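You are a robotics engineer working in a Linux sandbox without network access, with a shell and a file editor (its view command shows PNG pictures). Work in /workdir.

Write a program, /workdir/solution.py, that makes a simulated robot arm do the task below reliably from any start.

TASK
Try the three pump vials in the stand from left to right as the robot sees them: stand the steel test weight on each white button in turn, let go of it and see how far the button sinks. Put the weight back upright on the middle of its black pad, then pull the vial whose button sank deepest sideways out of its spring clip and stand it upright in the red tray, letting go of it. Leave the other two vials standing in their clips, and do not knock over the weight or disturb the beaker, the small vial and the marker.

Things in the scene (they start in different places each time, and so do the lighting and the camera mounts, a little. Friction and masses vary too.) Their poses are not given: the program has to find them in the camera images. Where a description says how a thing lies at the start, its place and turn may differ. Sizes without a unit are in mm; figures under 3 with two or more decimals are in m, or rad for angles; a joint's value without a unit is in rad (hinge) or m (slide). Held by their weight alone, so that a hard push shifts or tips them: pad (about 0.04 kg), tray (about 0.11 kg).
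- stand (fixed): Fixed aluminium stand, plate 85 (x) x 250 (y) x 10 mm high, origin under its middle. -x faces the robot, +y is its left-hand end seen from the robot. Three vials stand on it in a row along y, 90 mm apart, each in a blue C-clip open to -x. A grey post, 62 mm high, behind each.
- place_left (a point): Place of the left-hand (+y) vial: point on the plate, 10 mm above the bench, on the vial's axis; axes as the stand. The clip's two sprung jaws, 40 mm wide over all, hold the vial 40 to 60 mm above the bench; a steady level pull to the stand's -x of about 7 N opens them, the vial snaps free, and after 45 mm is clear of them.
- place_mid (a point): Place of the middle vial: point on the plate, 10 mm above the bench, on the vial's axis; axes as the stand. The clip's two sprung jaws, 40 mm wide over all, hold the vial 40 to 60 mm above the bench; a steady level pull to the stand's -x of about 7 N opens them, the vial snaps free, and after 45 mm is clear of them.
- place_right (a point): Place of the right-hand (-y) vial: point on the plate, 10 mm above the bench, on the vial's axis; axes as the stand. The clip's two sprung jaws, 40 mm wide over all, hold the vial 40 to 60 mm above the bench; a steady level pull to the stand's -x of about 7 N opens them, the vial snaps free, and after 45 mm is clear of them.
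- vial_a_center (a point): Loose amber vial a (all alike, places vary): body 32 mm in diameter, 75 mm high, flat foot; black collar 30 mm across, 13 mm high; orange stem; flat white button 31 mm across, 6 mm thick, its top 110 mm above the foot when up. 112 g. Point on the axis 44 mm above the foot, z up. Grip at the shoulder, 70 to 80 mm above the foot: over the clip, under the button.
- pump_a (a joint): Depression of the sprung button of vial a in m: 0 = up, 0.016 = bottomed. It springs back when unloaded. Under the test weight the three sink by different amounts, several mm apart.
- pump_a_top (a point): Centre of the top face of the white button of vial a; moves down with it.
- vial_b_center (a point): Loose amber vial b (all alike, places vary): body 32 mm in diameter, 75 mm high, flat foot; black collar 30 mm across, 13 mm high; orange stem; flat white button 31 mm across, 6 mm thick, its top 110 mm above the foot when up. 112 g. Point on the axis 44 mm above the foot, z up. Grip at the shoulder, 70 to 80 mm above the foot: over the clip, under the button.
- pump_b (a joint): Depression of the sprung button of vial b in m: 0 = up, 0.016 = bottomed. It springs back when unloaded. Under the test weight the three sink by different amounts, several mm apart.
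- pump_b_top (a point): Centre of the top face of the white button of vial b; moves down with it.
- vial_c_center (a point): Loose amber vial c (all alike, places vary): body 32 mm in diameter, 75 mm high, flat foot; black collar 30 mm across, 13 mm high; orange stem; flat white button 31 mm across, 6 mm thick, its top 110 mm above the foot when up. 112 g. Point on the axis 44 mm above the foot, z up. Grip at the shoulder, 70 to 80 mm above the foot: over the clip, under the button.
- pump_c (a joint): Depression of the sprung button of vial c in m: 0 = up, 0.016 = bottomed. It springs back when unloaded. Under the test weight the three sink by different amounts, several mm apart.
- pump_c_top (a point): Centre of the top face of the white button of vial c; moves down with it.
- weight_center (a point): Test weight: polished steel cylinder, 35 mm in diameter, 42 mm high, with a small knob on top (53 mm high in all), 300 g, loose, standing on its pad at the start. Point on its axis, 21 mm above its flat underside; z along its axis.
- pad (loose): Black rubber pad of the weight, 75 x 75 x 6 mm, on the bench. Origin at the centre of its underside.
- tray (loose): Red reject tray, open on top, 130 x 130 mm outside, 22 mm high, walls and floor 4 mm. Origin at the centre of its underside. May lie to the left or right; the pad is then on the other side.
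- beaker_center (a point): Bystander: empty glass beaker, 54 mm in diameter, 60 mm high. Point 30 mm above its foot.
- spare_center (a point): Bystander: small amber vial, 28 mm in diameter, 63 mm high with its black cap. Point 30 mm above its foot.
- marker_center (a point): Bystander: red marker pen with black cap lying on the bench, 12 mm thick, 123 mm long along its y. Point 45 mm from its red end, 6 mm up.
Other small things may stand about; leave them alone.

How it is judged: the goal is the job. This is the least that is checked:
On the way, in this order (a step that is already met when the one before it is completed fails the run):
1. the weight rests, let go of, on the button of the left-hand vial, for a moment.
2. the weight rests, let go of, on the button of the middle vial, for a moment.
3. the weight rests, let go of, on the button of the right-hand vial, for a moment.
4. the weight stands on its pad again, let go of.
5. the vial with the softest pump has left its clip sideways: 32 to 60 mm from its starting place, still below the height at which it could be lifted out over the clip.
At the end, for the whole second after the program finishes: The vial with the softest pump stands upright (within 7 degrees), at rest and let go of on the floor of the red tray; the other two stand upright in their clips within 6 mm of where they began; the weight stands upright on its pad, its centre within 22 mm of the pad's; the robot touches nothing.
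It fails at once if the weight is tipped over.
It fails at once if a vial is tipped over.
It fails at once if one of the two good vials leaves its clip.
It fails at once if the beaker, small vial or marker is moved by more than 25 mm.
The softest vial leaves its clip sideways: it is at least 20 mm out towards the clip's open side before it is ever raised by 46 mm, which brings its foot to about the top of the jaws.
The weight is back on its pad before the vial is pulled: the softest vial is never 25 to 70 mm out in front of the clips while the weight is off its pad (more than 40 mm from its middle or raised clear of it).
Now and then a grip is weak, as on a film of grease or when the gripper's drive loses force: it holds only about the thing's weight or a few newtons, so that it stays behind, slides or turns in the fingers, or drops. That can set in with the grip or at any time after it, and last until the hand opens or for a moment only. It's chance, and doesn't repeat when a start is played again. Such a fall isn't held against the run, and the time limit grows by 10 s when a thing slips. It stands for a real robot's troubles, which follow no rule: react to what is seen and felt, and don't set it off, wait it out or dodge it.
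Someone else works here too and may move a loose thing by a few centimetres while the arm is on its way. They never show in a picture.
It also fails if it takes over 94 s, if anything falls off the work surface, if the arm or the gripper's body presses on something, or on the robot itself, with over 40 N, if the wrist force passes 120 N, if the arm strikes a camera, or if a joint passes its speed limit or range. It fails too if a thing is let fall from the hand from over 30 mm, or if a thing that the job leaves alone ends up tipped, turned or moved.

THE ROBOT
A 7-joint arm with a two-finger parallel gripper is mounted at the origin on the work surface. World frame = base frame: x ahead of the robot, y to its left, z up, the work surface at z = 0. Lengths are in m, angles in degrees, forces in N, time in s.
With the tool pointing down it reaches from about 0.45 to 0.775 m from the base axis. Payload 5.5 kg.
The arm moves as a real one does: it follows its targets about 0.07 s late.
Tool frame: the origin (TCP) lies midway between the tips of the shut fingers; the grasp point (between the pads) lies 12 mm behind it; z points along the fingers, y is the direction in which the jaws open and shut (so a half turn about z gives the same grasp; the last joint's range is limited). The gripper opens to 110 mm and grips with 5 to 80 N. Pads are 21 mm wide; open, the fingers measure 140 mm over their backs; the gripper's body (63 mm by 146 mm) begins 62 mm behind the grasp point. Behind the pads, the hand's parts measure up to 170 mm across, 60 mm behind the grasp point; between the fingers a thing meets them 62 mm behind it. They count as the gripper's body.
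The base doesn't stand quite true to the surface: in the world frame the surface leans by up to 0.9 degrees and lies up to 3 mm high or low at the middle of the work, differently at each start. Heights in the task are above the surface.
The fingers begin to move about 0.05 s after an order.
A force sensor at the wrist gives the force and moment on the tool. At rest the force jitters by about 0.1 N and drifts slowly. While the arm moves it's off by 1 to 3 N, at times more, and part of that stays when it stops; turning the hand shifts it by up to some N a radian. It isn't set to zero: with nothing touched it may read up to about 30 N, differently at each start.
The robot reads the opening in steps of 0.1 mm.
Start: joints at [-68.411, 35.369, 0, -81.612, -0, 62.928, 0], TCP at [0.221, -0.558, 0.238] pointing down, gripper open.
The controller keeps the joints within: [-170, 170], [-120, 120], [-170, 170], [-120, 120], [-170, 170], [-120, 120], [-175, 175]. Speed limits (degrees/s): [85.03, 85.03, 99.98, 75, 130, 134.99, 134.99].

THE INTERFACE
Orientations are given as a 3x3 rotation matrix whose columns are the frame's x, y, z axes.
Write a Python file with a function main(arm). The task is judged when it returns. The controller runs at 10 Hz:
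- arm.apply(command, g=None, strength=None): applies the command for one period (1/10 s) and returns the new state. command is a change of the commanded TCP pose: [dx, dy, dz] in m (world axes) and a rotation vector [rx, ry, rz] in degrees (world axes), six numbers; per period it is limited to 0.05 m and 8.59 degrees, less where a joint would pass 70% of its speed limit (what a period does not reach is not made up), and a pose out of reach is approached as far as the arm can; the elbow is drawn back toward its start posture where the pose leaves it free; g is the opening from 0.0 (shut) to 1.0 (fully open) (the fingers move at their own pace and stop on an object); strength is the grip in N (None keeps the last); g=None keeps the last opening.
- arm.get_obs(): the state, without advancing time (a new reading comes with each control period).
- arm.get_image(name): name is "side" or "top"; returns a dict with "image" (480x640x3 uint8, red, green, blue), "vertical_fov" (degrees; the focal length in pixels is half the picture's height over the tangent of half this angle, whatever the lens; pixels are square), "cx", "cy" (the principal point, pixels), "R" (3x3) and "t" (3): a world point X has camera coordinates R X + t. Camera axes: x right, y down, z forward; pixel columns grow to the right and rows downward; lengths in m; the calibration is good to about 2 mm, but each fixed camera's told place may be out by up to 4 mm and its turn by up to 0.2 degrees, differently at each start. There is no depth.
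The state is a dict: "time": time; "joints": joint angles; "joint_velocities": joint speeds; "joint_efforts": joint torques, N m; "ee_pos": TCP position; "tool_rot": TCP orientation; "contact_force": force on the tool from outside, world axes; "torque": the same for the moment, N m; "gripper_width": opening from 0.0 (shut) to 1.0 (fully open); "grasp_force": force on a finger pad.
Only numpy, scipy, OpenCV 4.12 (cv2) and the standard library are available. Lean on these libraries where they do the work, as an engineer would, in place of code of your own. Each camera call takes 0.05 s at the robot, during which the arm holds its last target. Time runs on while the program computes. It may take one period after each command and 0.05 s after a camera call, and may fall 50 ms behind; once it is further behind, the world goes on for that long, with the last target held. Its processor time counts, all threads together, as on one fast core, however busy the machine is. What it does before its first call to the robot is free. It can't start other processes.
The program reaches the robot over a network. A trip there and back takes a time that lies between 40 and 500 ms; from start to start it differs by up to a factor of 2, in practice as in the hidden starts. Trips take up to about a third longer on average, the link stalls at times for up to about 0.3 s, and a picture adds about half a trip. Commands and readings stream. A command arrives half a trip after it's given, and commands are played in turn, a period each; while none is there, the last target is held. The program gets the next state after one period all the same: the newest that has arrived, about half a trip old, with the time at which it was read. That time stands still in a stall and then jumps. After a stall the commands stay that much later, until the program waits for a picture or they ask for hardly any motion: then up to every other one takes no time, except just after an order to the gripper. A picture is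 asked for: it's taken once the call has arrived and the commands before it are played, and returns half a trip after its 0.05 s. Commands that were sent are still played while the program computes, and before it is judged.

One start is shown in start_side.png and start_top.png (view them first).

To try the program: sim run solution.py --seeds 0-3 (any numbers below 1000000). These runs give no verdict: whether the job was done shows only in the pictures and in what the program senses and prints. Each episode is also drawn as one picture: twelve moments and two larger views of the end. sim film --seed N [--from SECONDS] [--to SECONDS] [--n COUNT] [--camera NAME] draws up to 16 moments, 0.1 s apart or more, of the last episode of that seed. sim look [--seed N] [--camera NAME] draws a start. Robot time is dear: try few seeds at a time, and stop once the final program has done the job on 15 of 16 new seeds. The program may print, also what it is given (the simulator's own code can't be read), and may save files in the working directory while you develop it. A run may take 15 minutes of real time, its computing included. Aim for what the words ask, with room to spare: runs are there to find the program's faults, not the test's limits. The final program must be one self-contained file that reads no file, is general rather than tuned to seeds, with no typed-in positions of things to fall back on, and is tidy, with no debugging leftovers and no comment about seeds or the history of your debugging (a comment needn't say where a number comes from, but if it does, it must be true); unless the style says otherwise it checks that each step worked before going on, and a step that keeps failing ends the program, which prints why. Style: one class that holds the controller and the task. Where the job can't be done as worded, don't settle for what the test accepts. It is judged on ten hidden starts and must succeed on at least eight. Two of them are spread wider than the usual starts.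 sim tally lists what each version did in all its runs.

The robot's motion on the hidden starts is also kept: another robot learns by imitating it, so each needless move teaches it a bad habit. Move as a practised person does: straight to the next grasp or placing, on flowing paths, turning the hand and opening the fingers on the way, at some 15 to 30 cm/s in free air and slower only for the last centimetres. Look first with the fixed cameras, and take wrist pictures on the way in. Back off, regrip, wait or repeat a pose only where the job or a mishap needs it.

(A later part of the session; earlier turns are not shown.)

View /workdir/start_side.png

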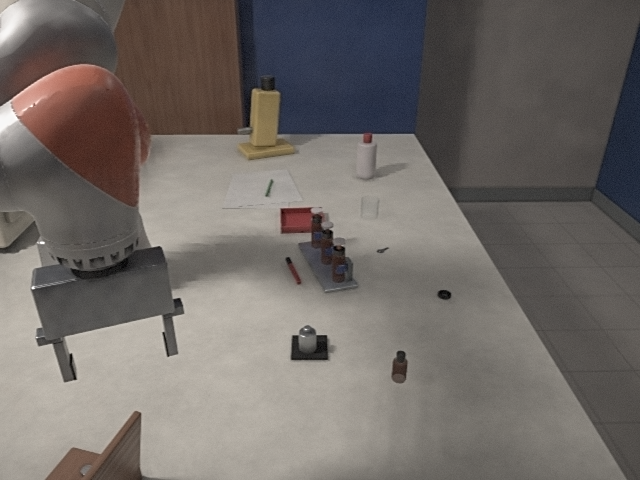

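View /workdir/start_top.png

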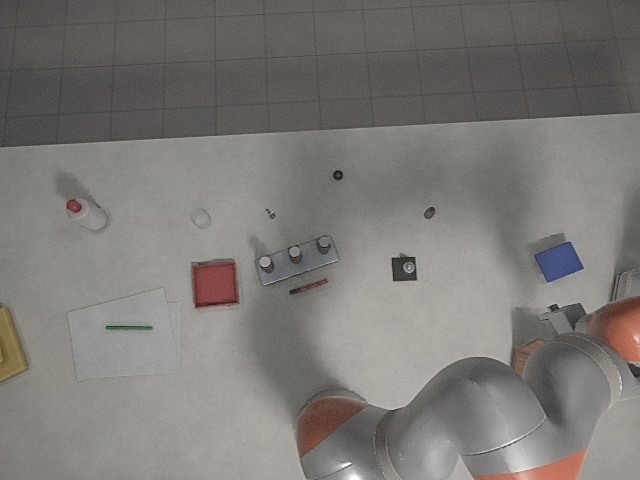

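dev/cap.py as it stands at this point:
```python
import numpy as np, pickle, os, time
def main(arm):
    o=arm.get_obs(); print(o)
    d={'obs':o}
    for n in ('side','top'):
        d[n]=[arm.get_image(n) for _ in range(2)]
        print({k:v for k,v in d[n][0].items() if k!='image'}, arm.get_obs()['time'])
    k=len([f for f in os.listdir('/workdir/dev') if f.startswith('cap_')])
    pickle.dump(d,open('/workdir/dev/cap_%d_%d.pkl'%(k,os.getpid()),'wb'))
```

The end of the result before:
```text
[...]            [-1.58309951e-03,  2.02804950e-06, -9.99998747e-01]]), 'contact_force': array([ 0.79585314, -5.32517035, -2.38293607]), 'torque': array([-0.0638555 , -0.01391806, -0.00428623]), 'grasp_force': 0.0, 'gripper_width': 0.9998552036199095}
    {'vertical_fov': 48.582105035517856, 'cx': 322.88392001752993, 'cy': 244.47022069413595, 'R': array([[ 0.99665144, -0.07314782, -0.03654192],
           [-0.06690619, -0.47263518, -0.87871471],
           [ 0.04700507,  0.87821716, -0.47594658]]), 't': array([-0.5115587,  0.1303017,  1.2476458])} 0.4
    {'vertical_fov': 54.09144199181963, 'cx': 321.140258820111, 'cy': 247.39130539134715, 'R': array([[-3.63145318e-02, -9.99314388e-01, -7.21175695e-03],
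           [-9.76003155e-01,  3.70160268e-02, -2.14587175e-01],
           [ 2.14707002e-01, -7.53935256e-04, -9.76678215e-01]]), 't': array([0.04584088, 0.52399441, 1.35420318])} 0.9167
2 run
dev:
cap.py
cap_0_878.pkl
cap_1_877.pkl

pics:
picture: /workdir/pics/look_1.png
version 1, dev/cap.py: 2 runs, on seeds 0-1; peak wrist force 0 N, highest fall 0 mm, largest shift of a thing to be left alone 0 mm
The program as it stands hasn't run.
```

```bash
cd /workdir; cat > dev/v.py <<'E'
import pickle,glob,cv2,numpy as np
rows=[]
for f in sorted(glob.glob('dev/cap_*.pkl')):
    d=pickle.load(open(f,'rb'))
    s=d['side'][0]['image'][170:400,230:450]; t=d['top'][0]['image'][170:400,170:450]
    rows.append(cv2.resize(np.hstack([s,t]),None,fx=3.5,fy=3.5,interpolation=cv2.INTER_CUBIC))
    for n in ('side','top'):
        c=d[n][0]; print(-c['R'].T@c['t'], np.std(d[n][0]['image'].astype(float)-d[n][1]['image'])/1.414)
cv2.imwrite('dev/v.png',np.vstack(rows)[:,:,::-1])
E
python3 dev/v.py; for s in 3 4 5 6 7 8; do sim look --seed $s; done
```

View /workdir/dev/v.png

View /workdir/pics/look_1.png

```text
[ 0.45201996 -1.09225228  0.66738116] 2.627700211150815
[0.21991277 0.00465045 1.4118216 ] 2.831756509970407
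[ 0.45991803 -1.07153818  0.68961743] 2.389542785889773
[0.22232798 0.02743424 1.43539382] 2.893441311205846
picture: /workdir/pics/look_2.png
picture: /workdir/pics/look_3.png
picture: /workdir/pics/look_4.png
picture: /workdir/pics/look_5.png
picture: /workdir/pics/look_6.png
picture: /workdir/pics/look_7.png
```

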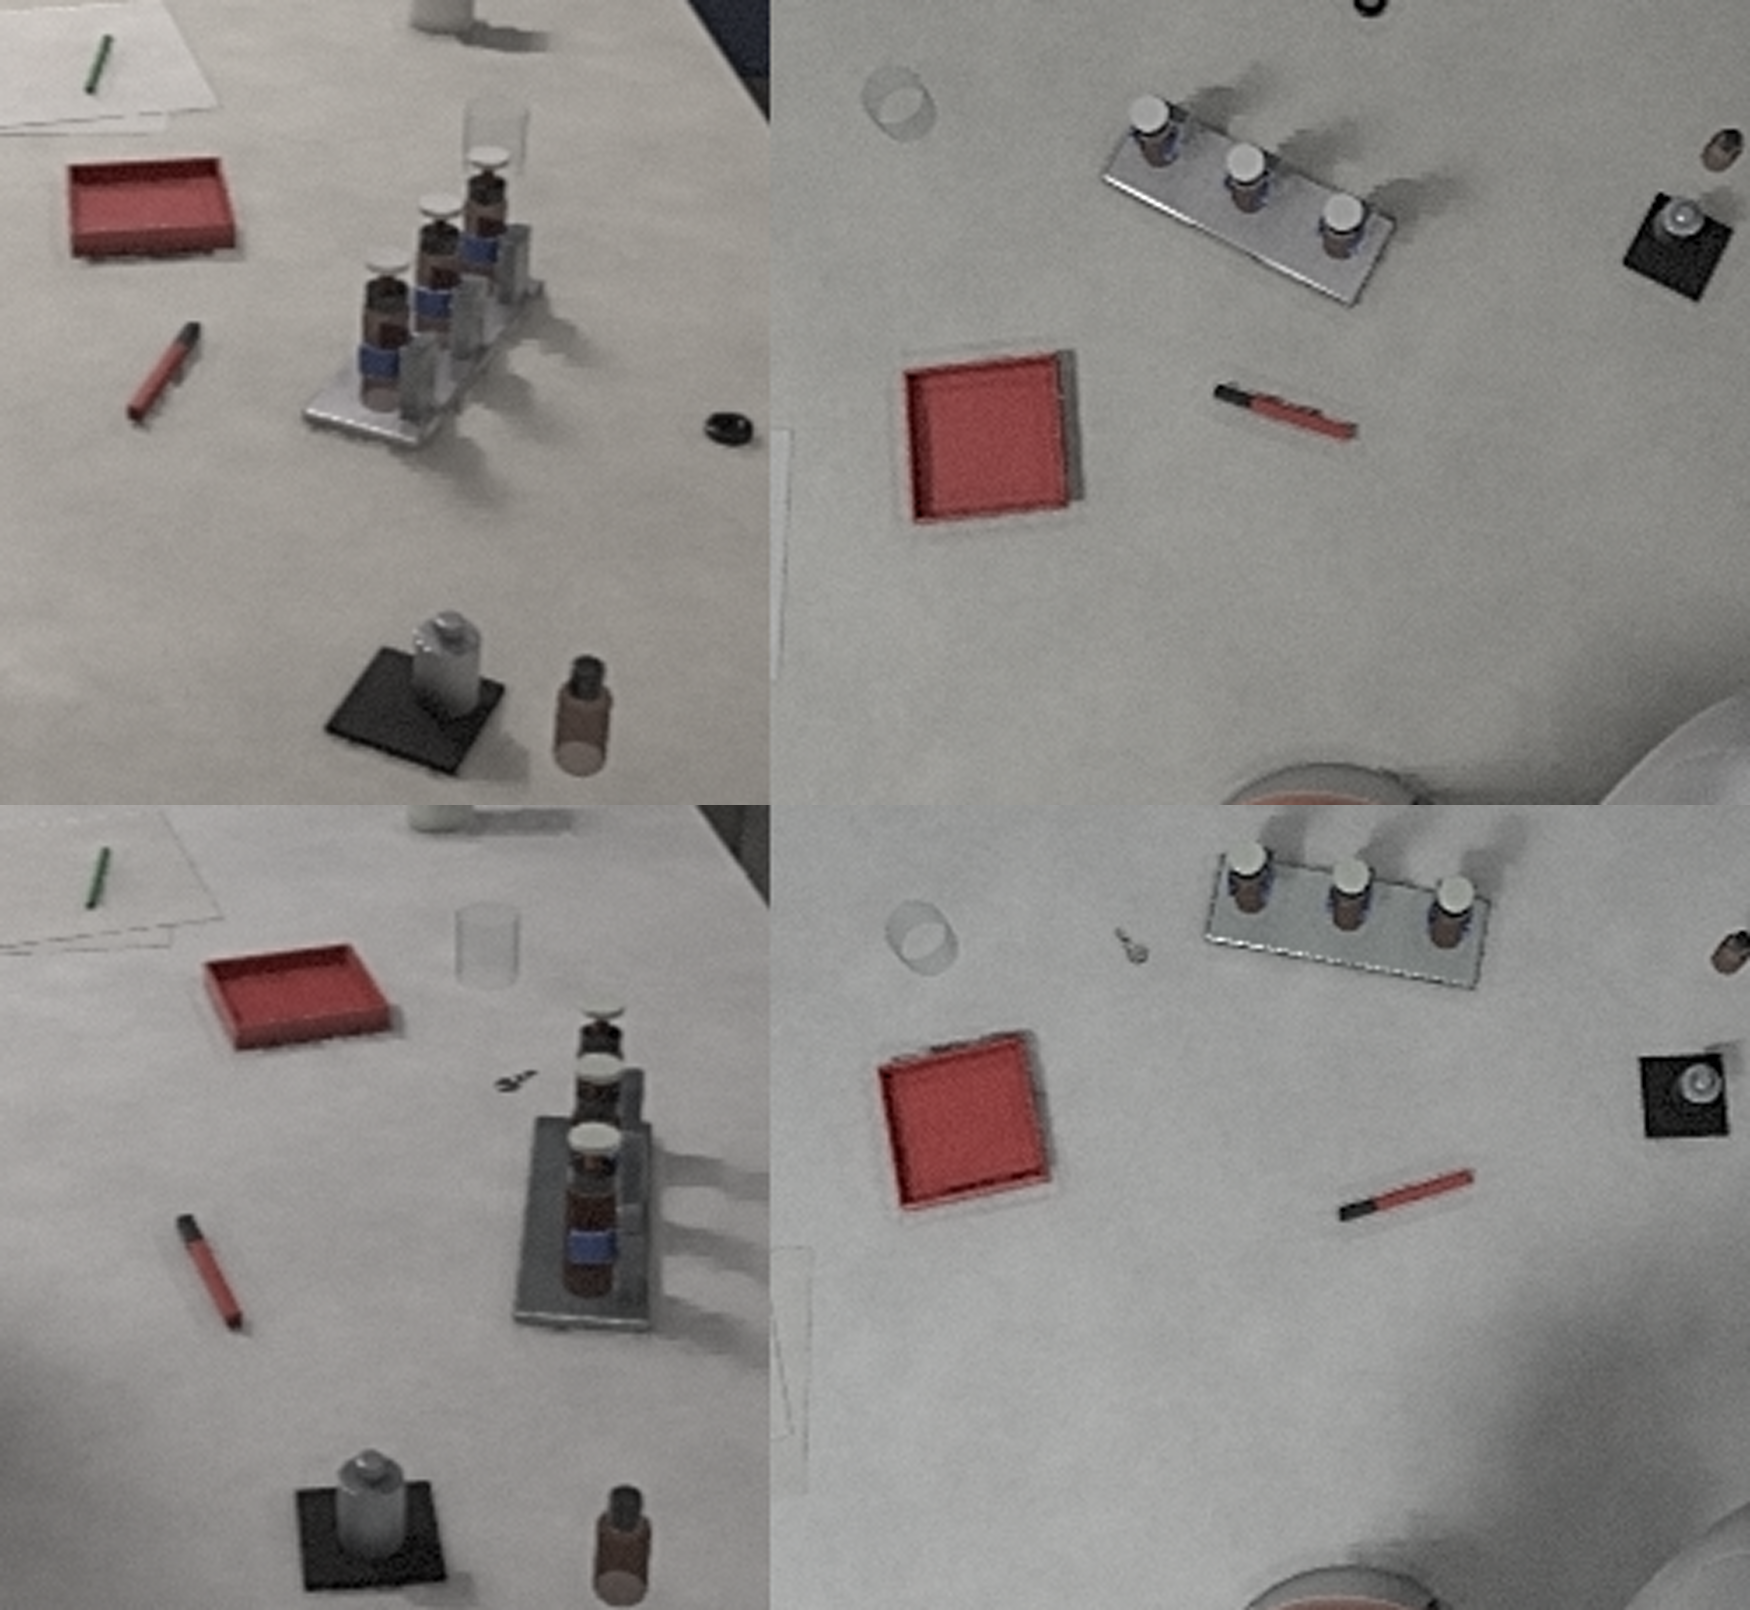

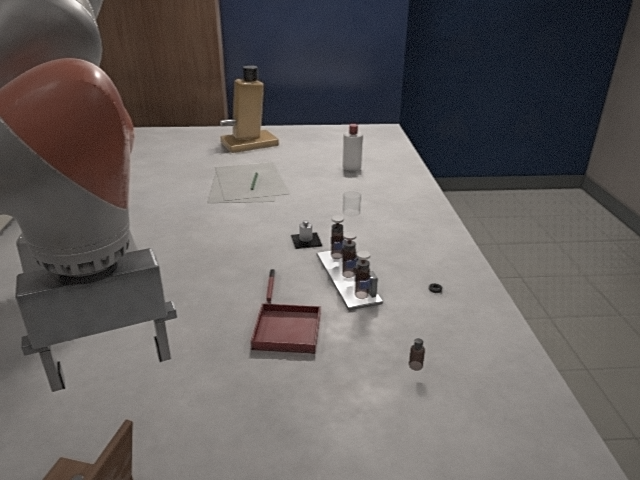

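```bash
cd /workdir; for s in 2 3 4 5 6 7 8 9 10; do sim look --seed $s --camera top; done; ls pics; python3 -c "
import cv2,numpy as np
I=[cv2.imread('pics/look_%d.png'%i) for i in range(2,17)]
print([i.shape for i in I])
cv2.imwrite('dev/v.png',np.vstack([np.hstack(I[i:i+3]) for i in (0,3)]))
cv2.imwrite('dev/v2.png',np.vstack([np.hstack(I[i:i+3]) for i in (6,9,12)]))"
```

View /workdir/dev/v.png

View /workdir/dev/v2.png

```text
picture: /workdir/pics/look_8.png
picture: /workdir/pics/look_9.png
picture: /workdir/pics/look_10.png
picture: /workdir/pics/look_11.png
picture: /workdir/pics/look_12.png
picture: /workdir/pics/look_13.png
picture: /workdir/pics/look_14.png
picture: /workdir/pics/look_15.png
picture: /workdir/pics/look_16.png
look_1.png
look_10.png
look_11.png
look_12.png
look_13.png
look_14.png
look_15.png
look_16.png
look_2.png
look_3.png
look_4.png
look_5.png
look_6.png
look_7.png
look_8.png
look_9.png
[(480, 640, 3), (480, 640, 3), (480, 640, 3), (480, 640, 3), (480, 640, 3), (480, 640, 3), (480, 640, 3), (480, 640, 3), (480, 640, 3), (480, 640, 3), (480, 640, 3), (480, 640, 3), (480, 640, 3), (480, 640, 3), (480, 640, 3)]
```

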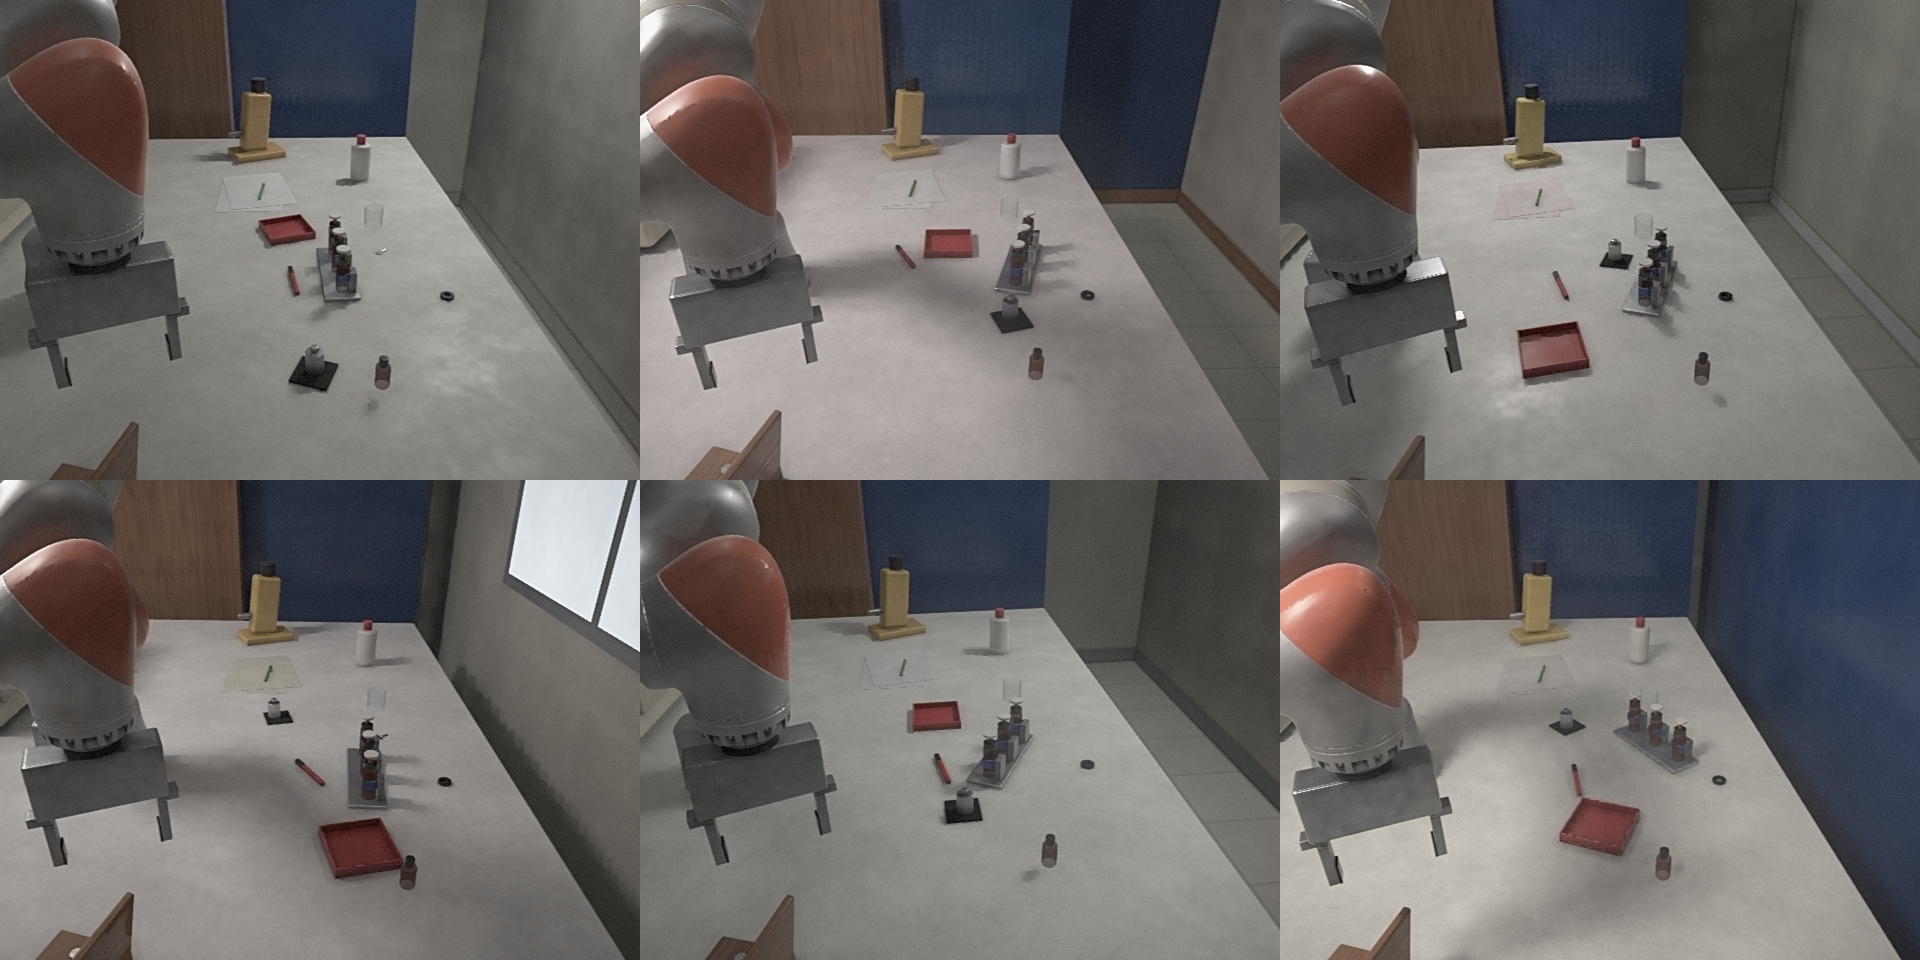

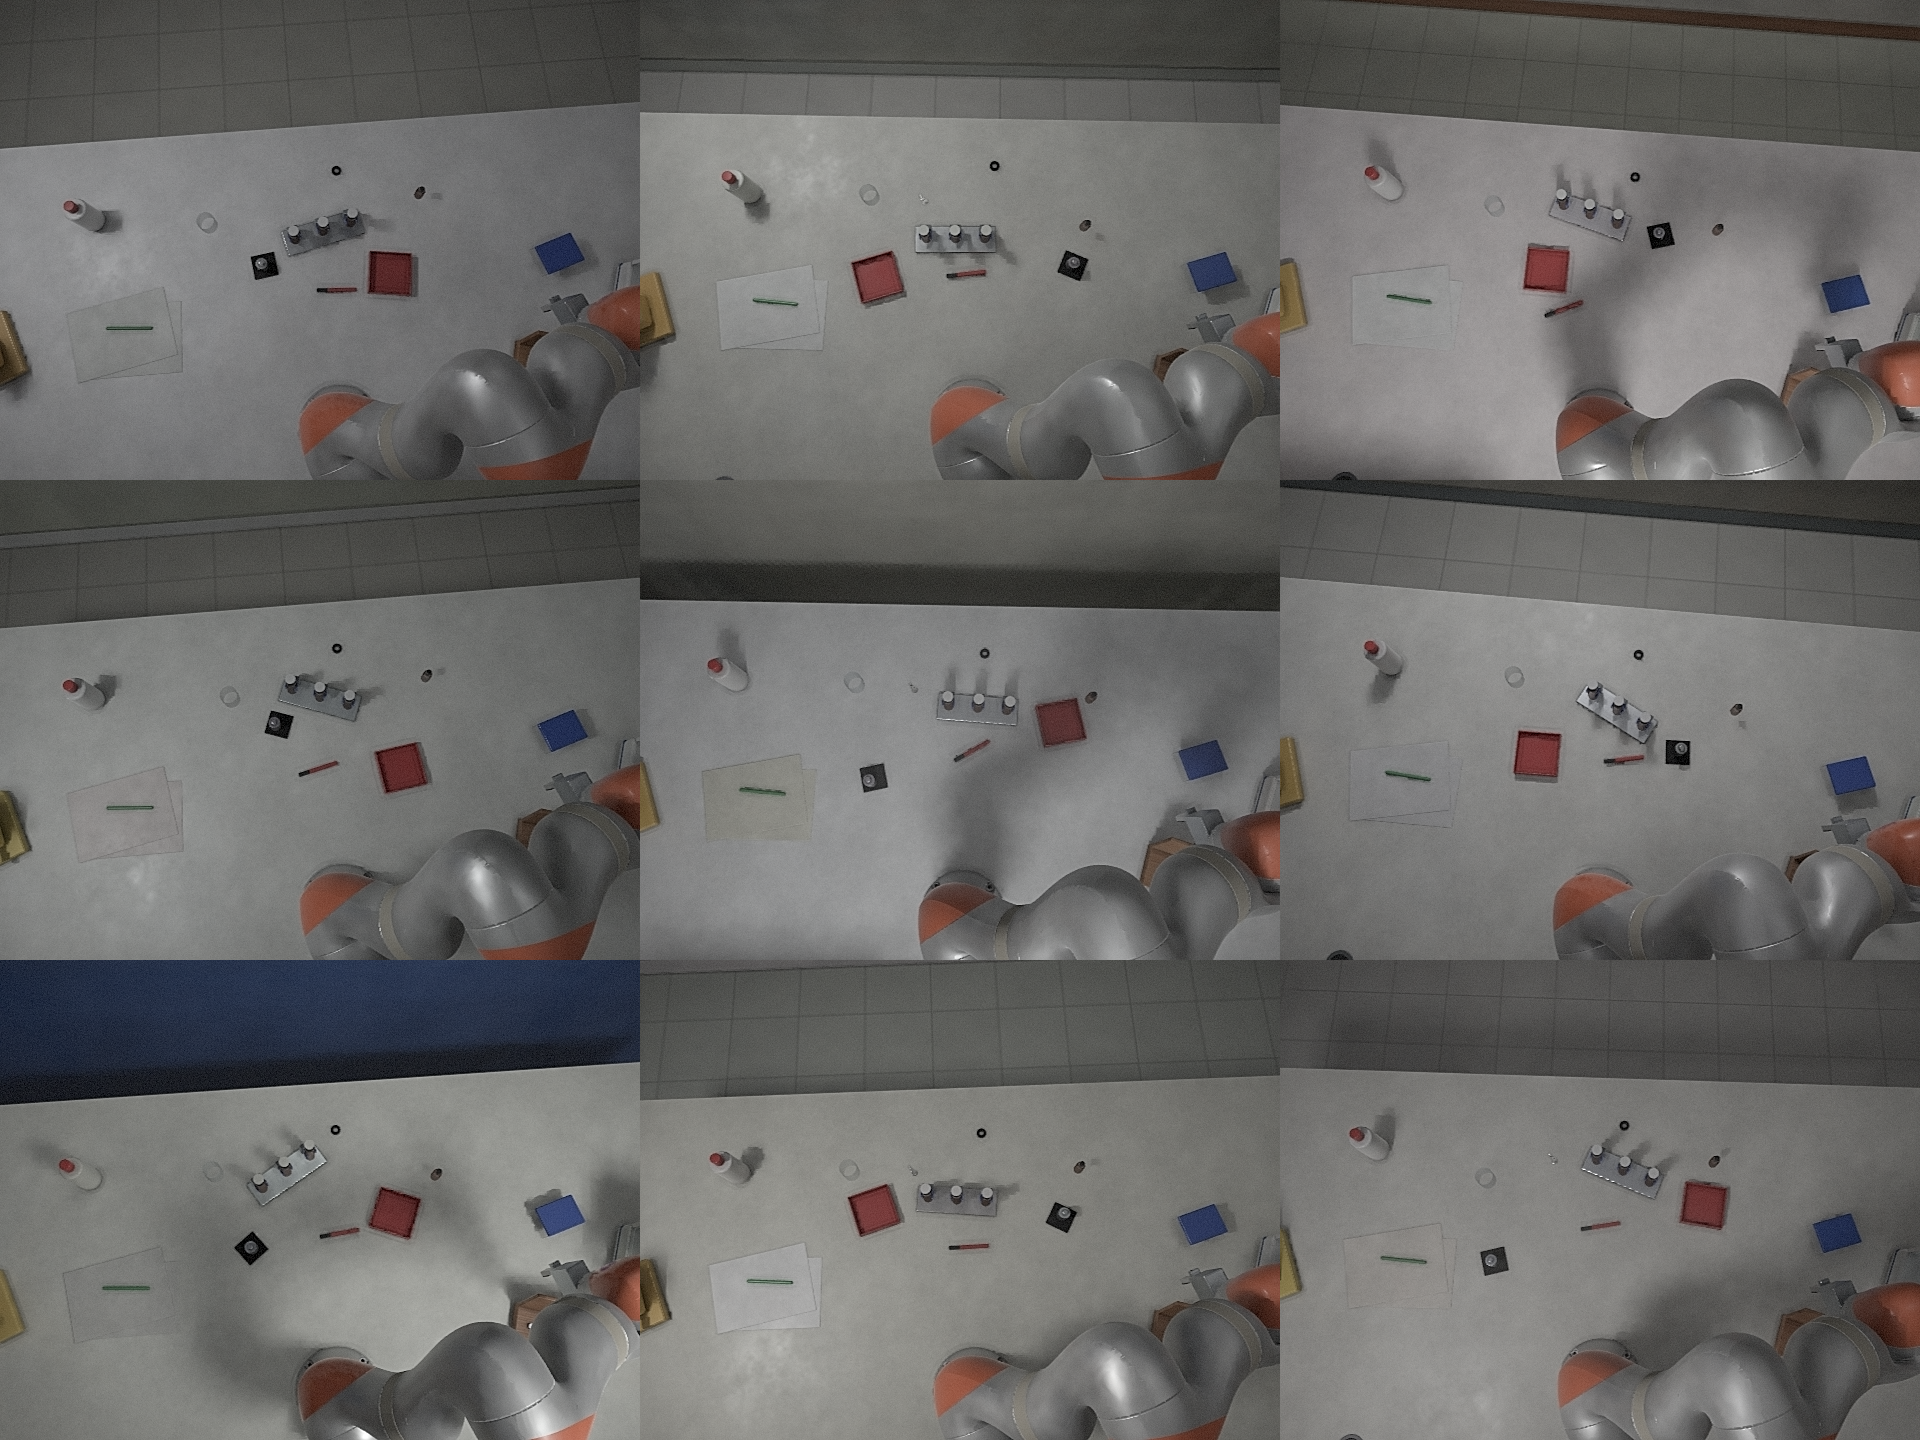

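```bash
cd /workdir; mkdir -p dev/caps; cat > dev/cap.py <<'E'
import numpy as np, pickle, os, time
def main(arm):
    d={'obs':arm.get_obs()}
    for n in ('side','top'):
        d[n]=[arm.get_image(n)]
    name='%08d'%int(abs(d['top'][0]['t'][0])*1e8)
    print(name, arm.get_obs()['time'])
    pickle.dump(d,open('/workdir/dev/caps/%s.pkl'%name,'wb'))
E
sim run dev/cap.py --seeds 2-23 > dev/cap.log; python3 - <<'E'
import re,os,shutil
t=open('/workdir/dev/cap.log').read()
for s,n,tt in re.findall(r'seed (\d+):.*?printed:\s+(\d+) (\S+)',t,re.S):
    os.rename(f'/workdir/dev/caps/{n}.pkl',f'/workdir/dev/caps/s{int(s):02d}.pkl'); print(s,tt,end='; ')
shutil.move('/workdir/dev/cap_0_878.pkl','/workdir/dev/caps/s00.pkl');shutil.move('/workdir/dev/cap_1_877.pkl','/workdir/dev/caps/s01.pkl')
E
cat > dev/v.py <<'E'
import pickle,glob,cv2,numpy as np
T=[];S=[]
for f in sorted(glob.glob('dev/caps/s*.pkl')):
    d=pickle.load(open(f,'rb'))
    T.append(cv2.resize(d['top'][0]['image'][160:320,190:470],None,fx=1.7,fy=1.7,interpolation=cv2.INTER_CUBIC))
    S.append(cv2.resize(d['side'][0]['image'][190:410,240:440],None,fx=1.6,fy=1.6,interpolation=cv2.INTER_CUBIC))
cv2.imwrite('dev/v.png',np.vstack([np.hstack(T[i:i+4]) for i in range(0,24,4)])[:,:,::-1])
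cv2.imwrite('dev/v2.png',np.vstack([np.hstack(S[i:i+6]) for i in range(0,24,6)])[:,:,::-1])
E
python3 dev/v.py
```

View /workdir/dev/v.png

View /workdir/dev/v2.png

```text
2 0.475; 3 0.4917; 4 0.4333; 5 0.6917; 6 0.3833; 7 0.4417; 8 0.475; 9 0.4167; 10 0.4083; 11 0.425; 12 0.4417; 13 0.425; 14 0.425; 15 0.3833; 16 0.375; 17 0.4917; 18 0.425; 19 0.5; 20 0.3833; 21 0.5083; 22 0.3167; 23 0.3833;
```

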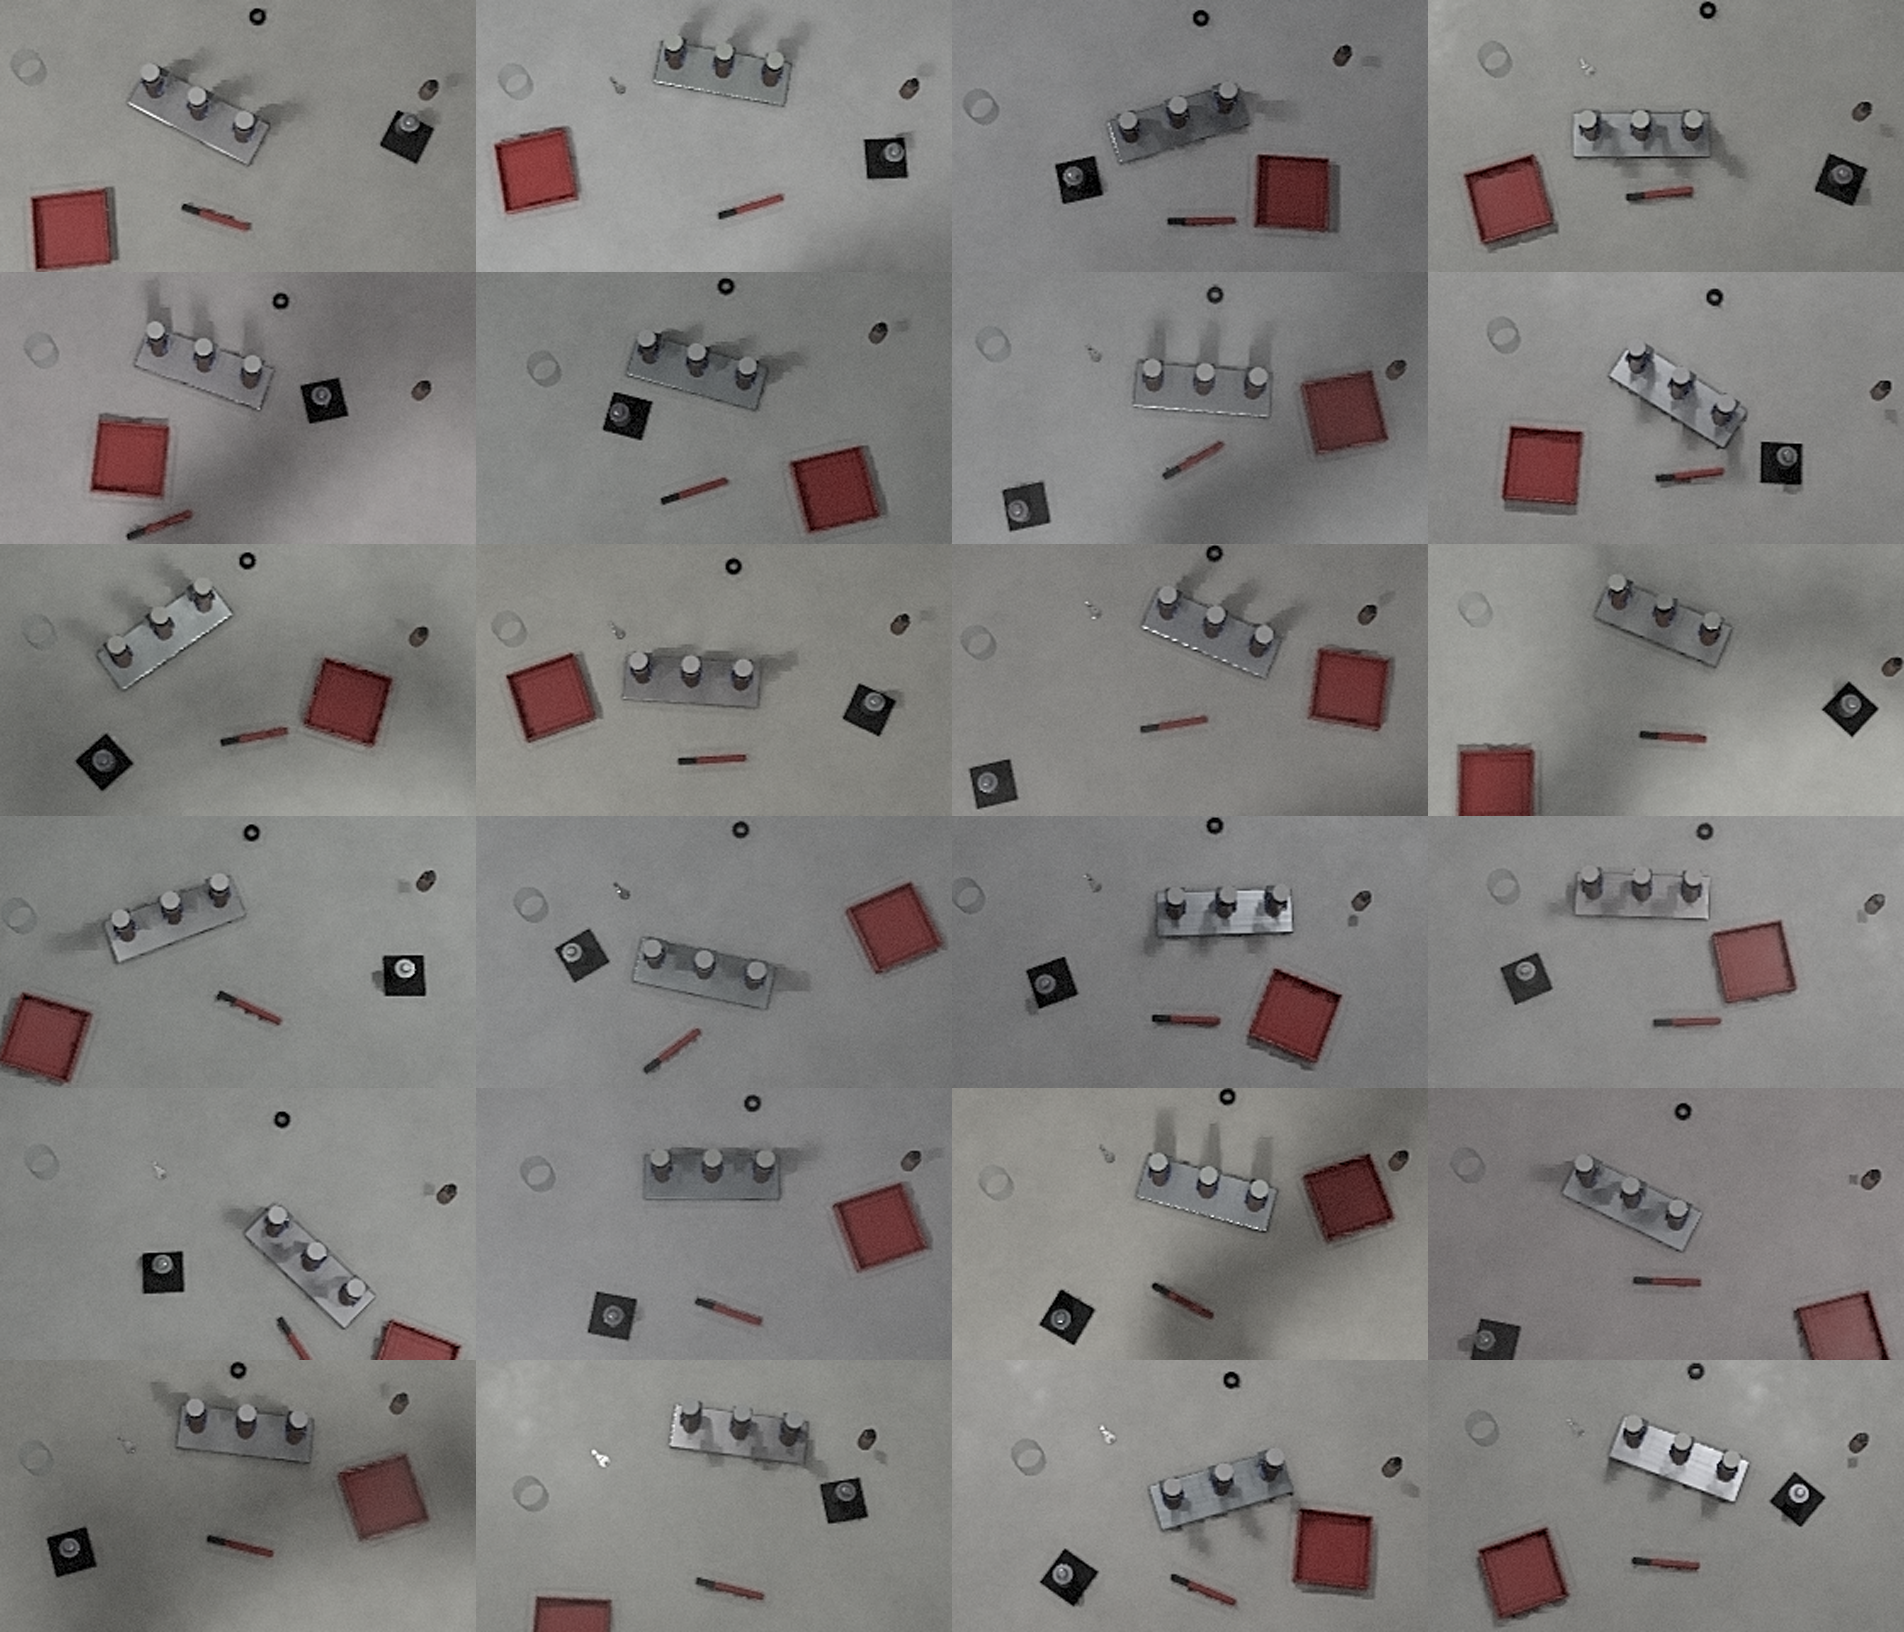

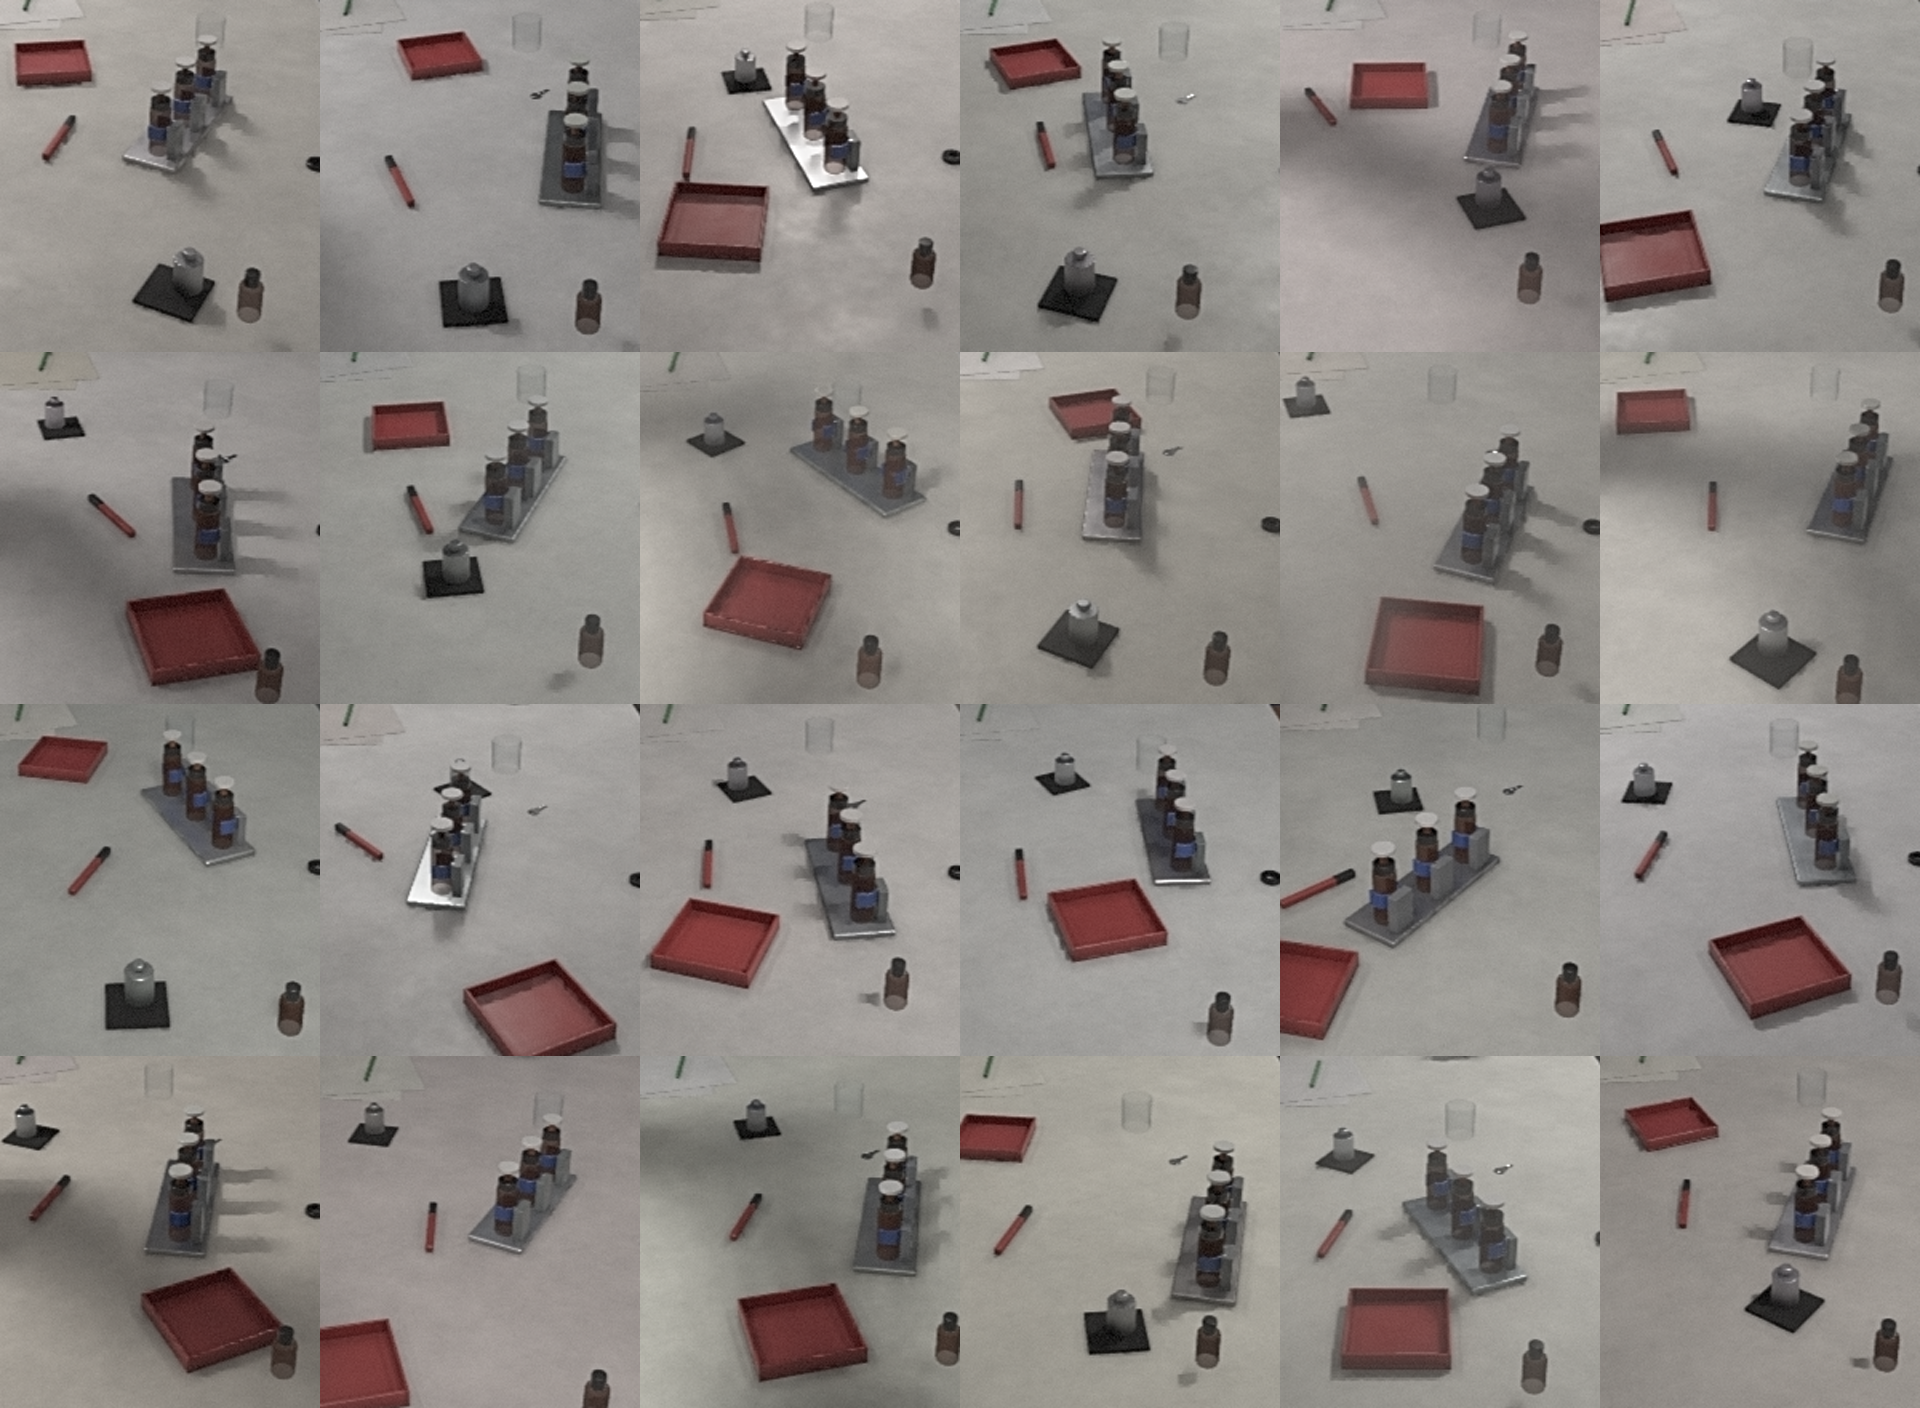

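```bash
cd /workdir; cat > dev/v.py <<'E'
import pickle,glob,cv2,numpy as np
def L(s,c): return pickle.load(open('dev/caps/s%02d.pkl'%s,'rb'))[c][0]['image']
def Z(s,c,u,v,w=110,h=110): return np.clip(cv2.resize(L(s,c)[v:v+h,u:u+w],None,fx=5.8,fy=5.8,interpolation=cv2.INTER_NEAREST)*1.35,0,255).astype('u1')
cv2.imwrite('dev/v.png',np.vstack([np.hstack([Z(16,'side',275,225),Z(22,'side',305,225),Z(2,'side',285,205)]),np.hstack([Z(16,'top',315,235),Z(5,'top',255,175),Z(21,'top',330,165)])])[:,:,::-1])
E
python3 dev/v.py
```

View /workdir/dev/v.png

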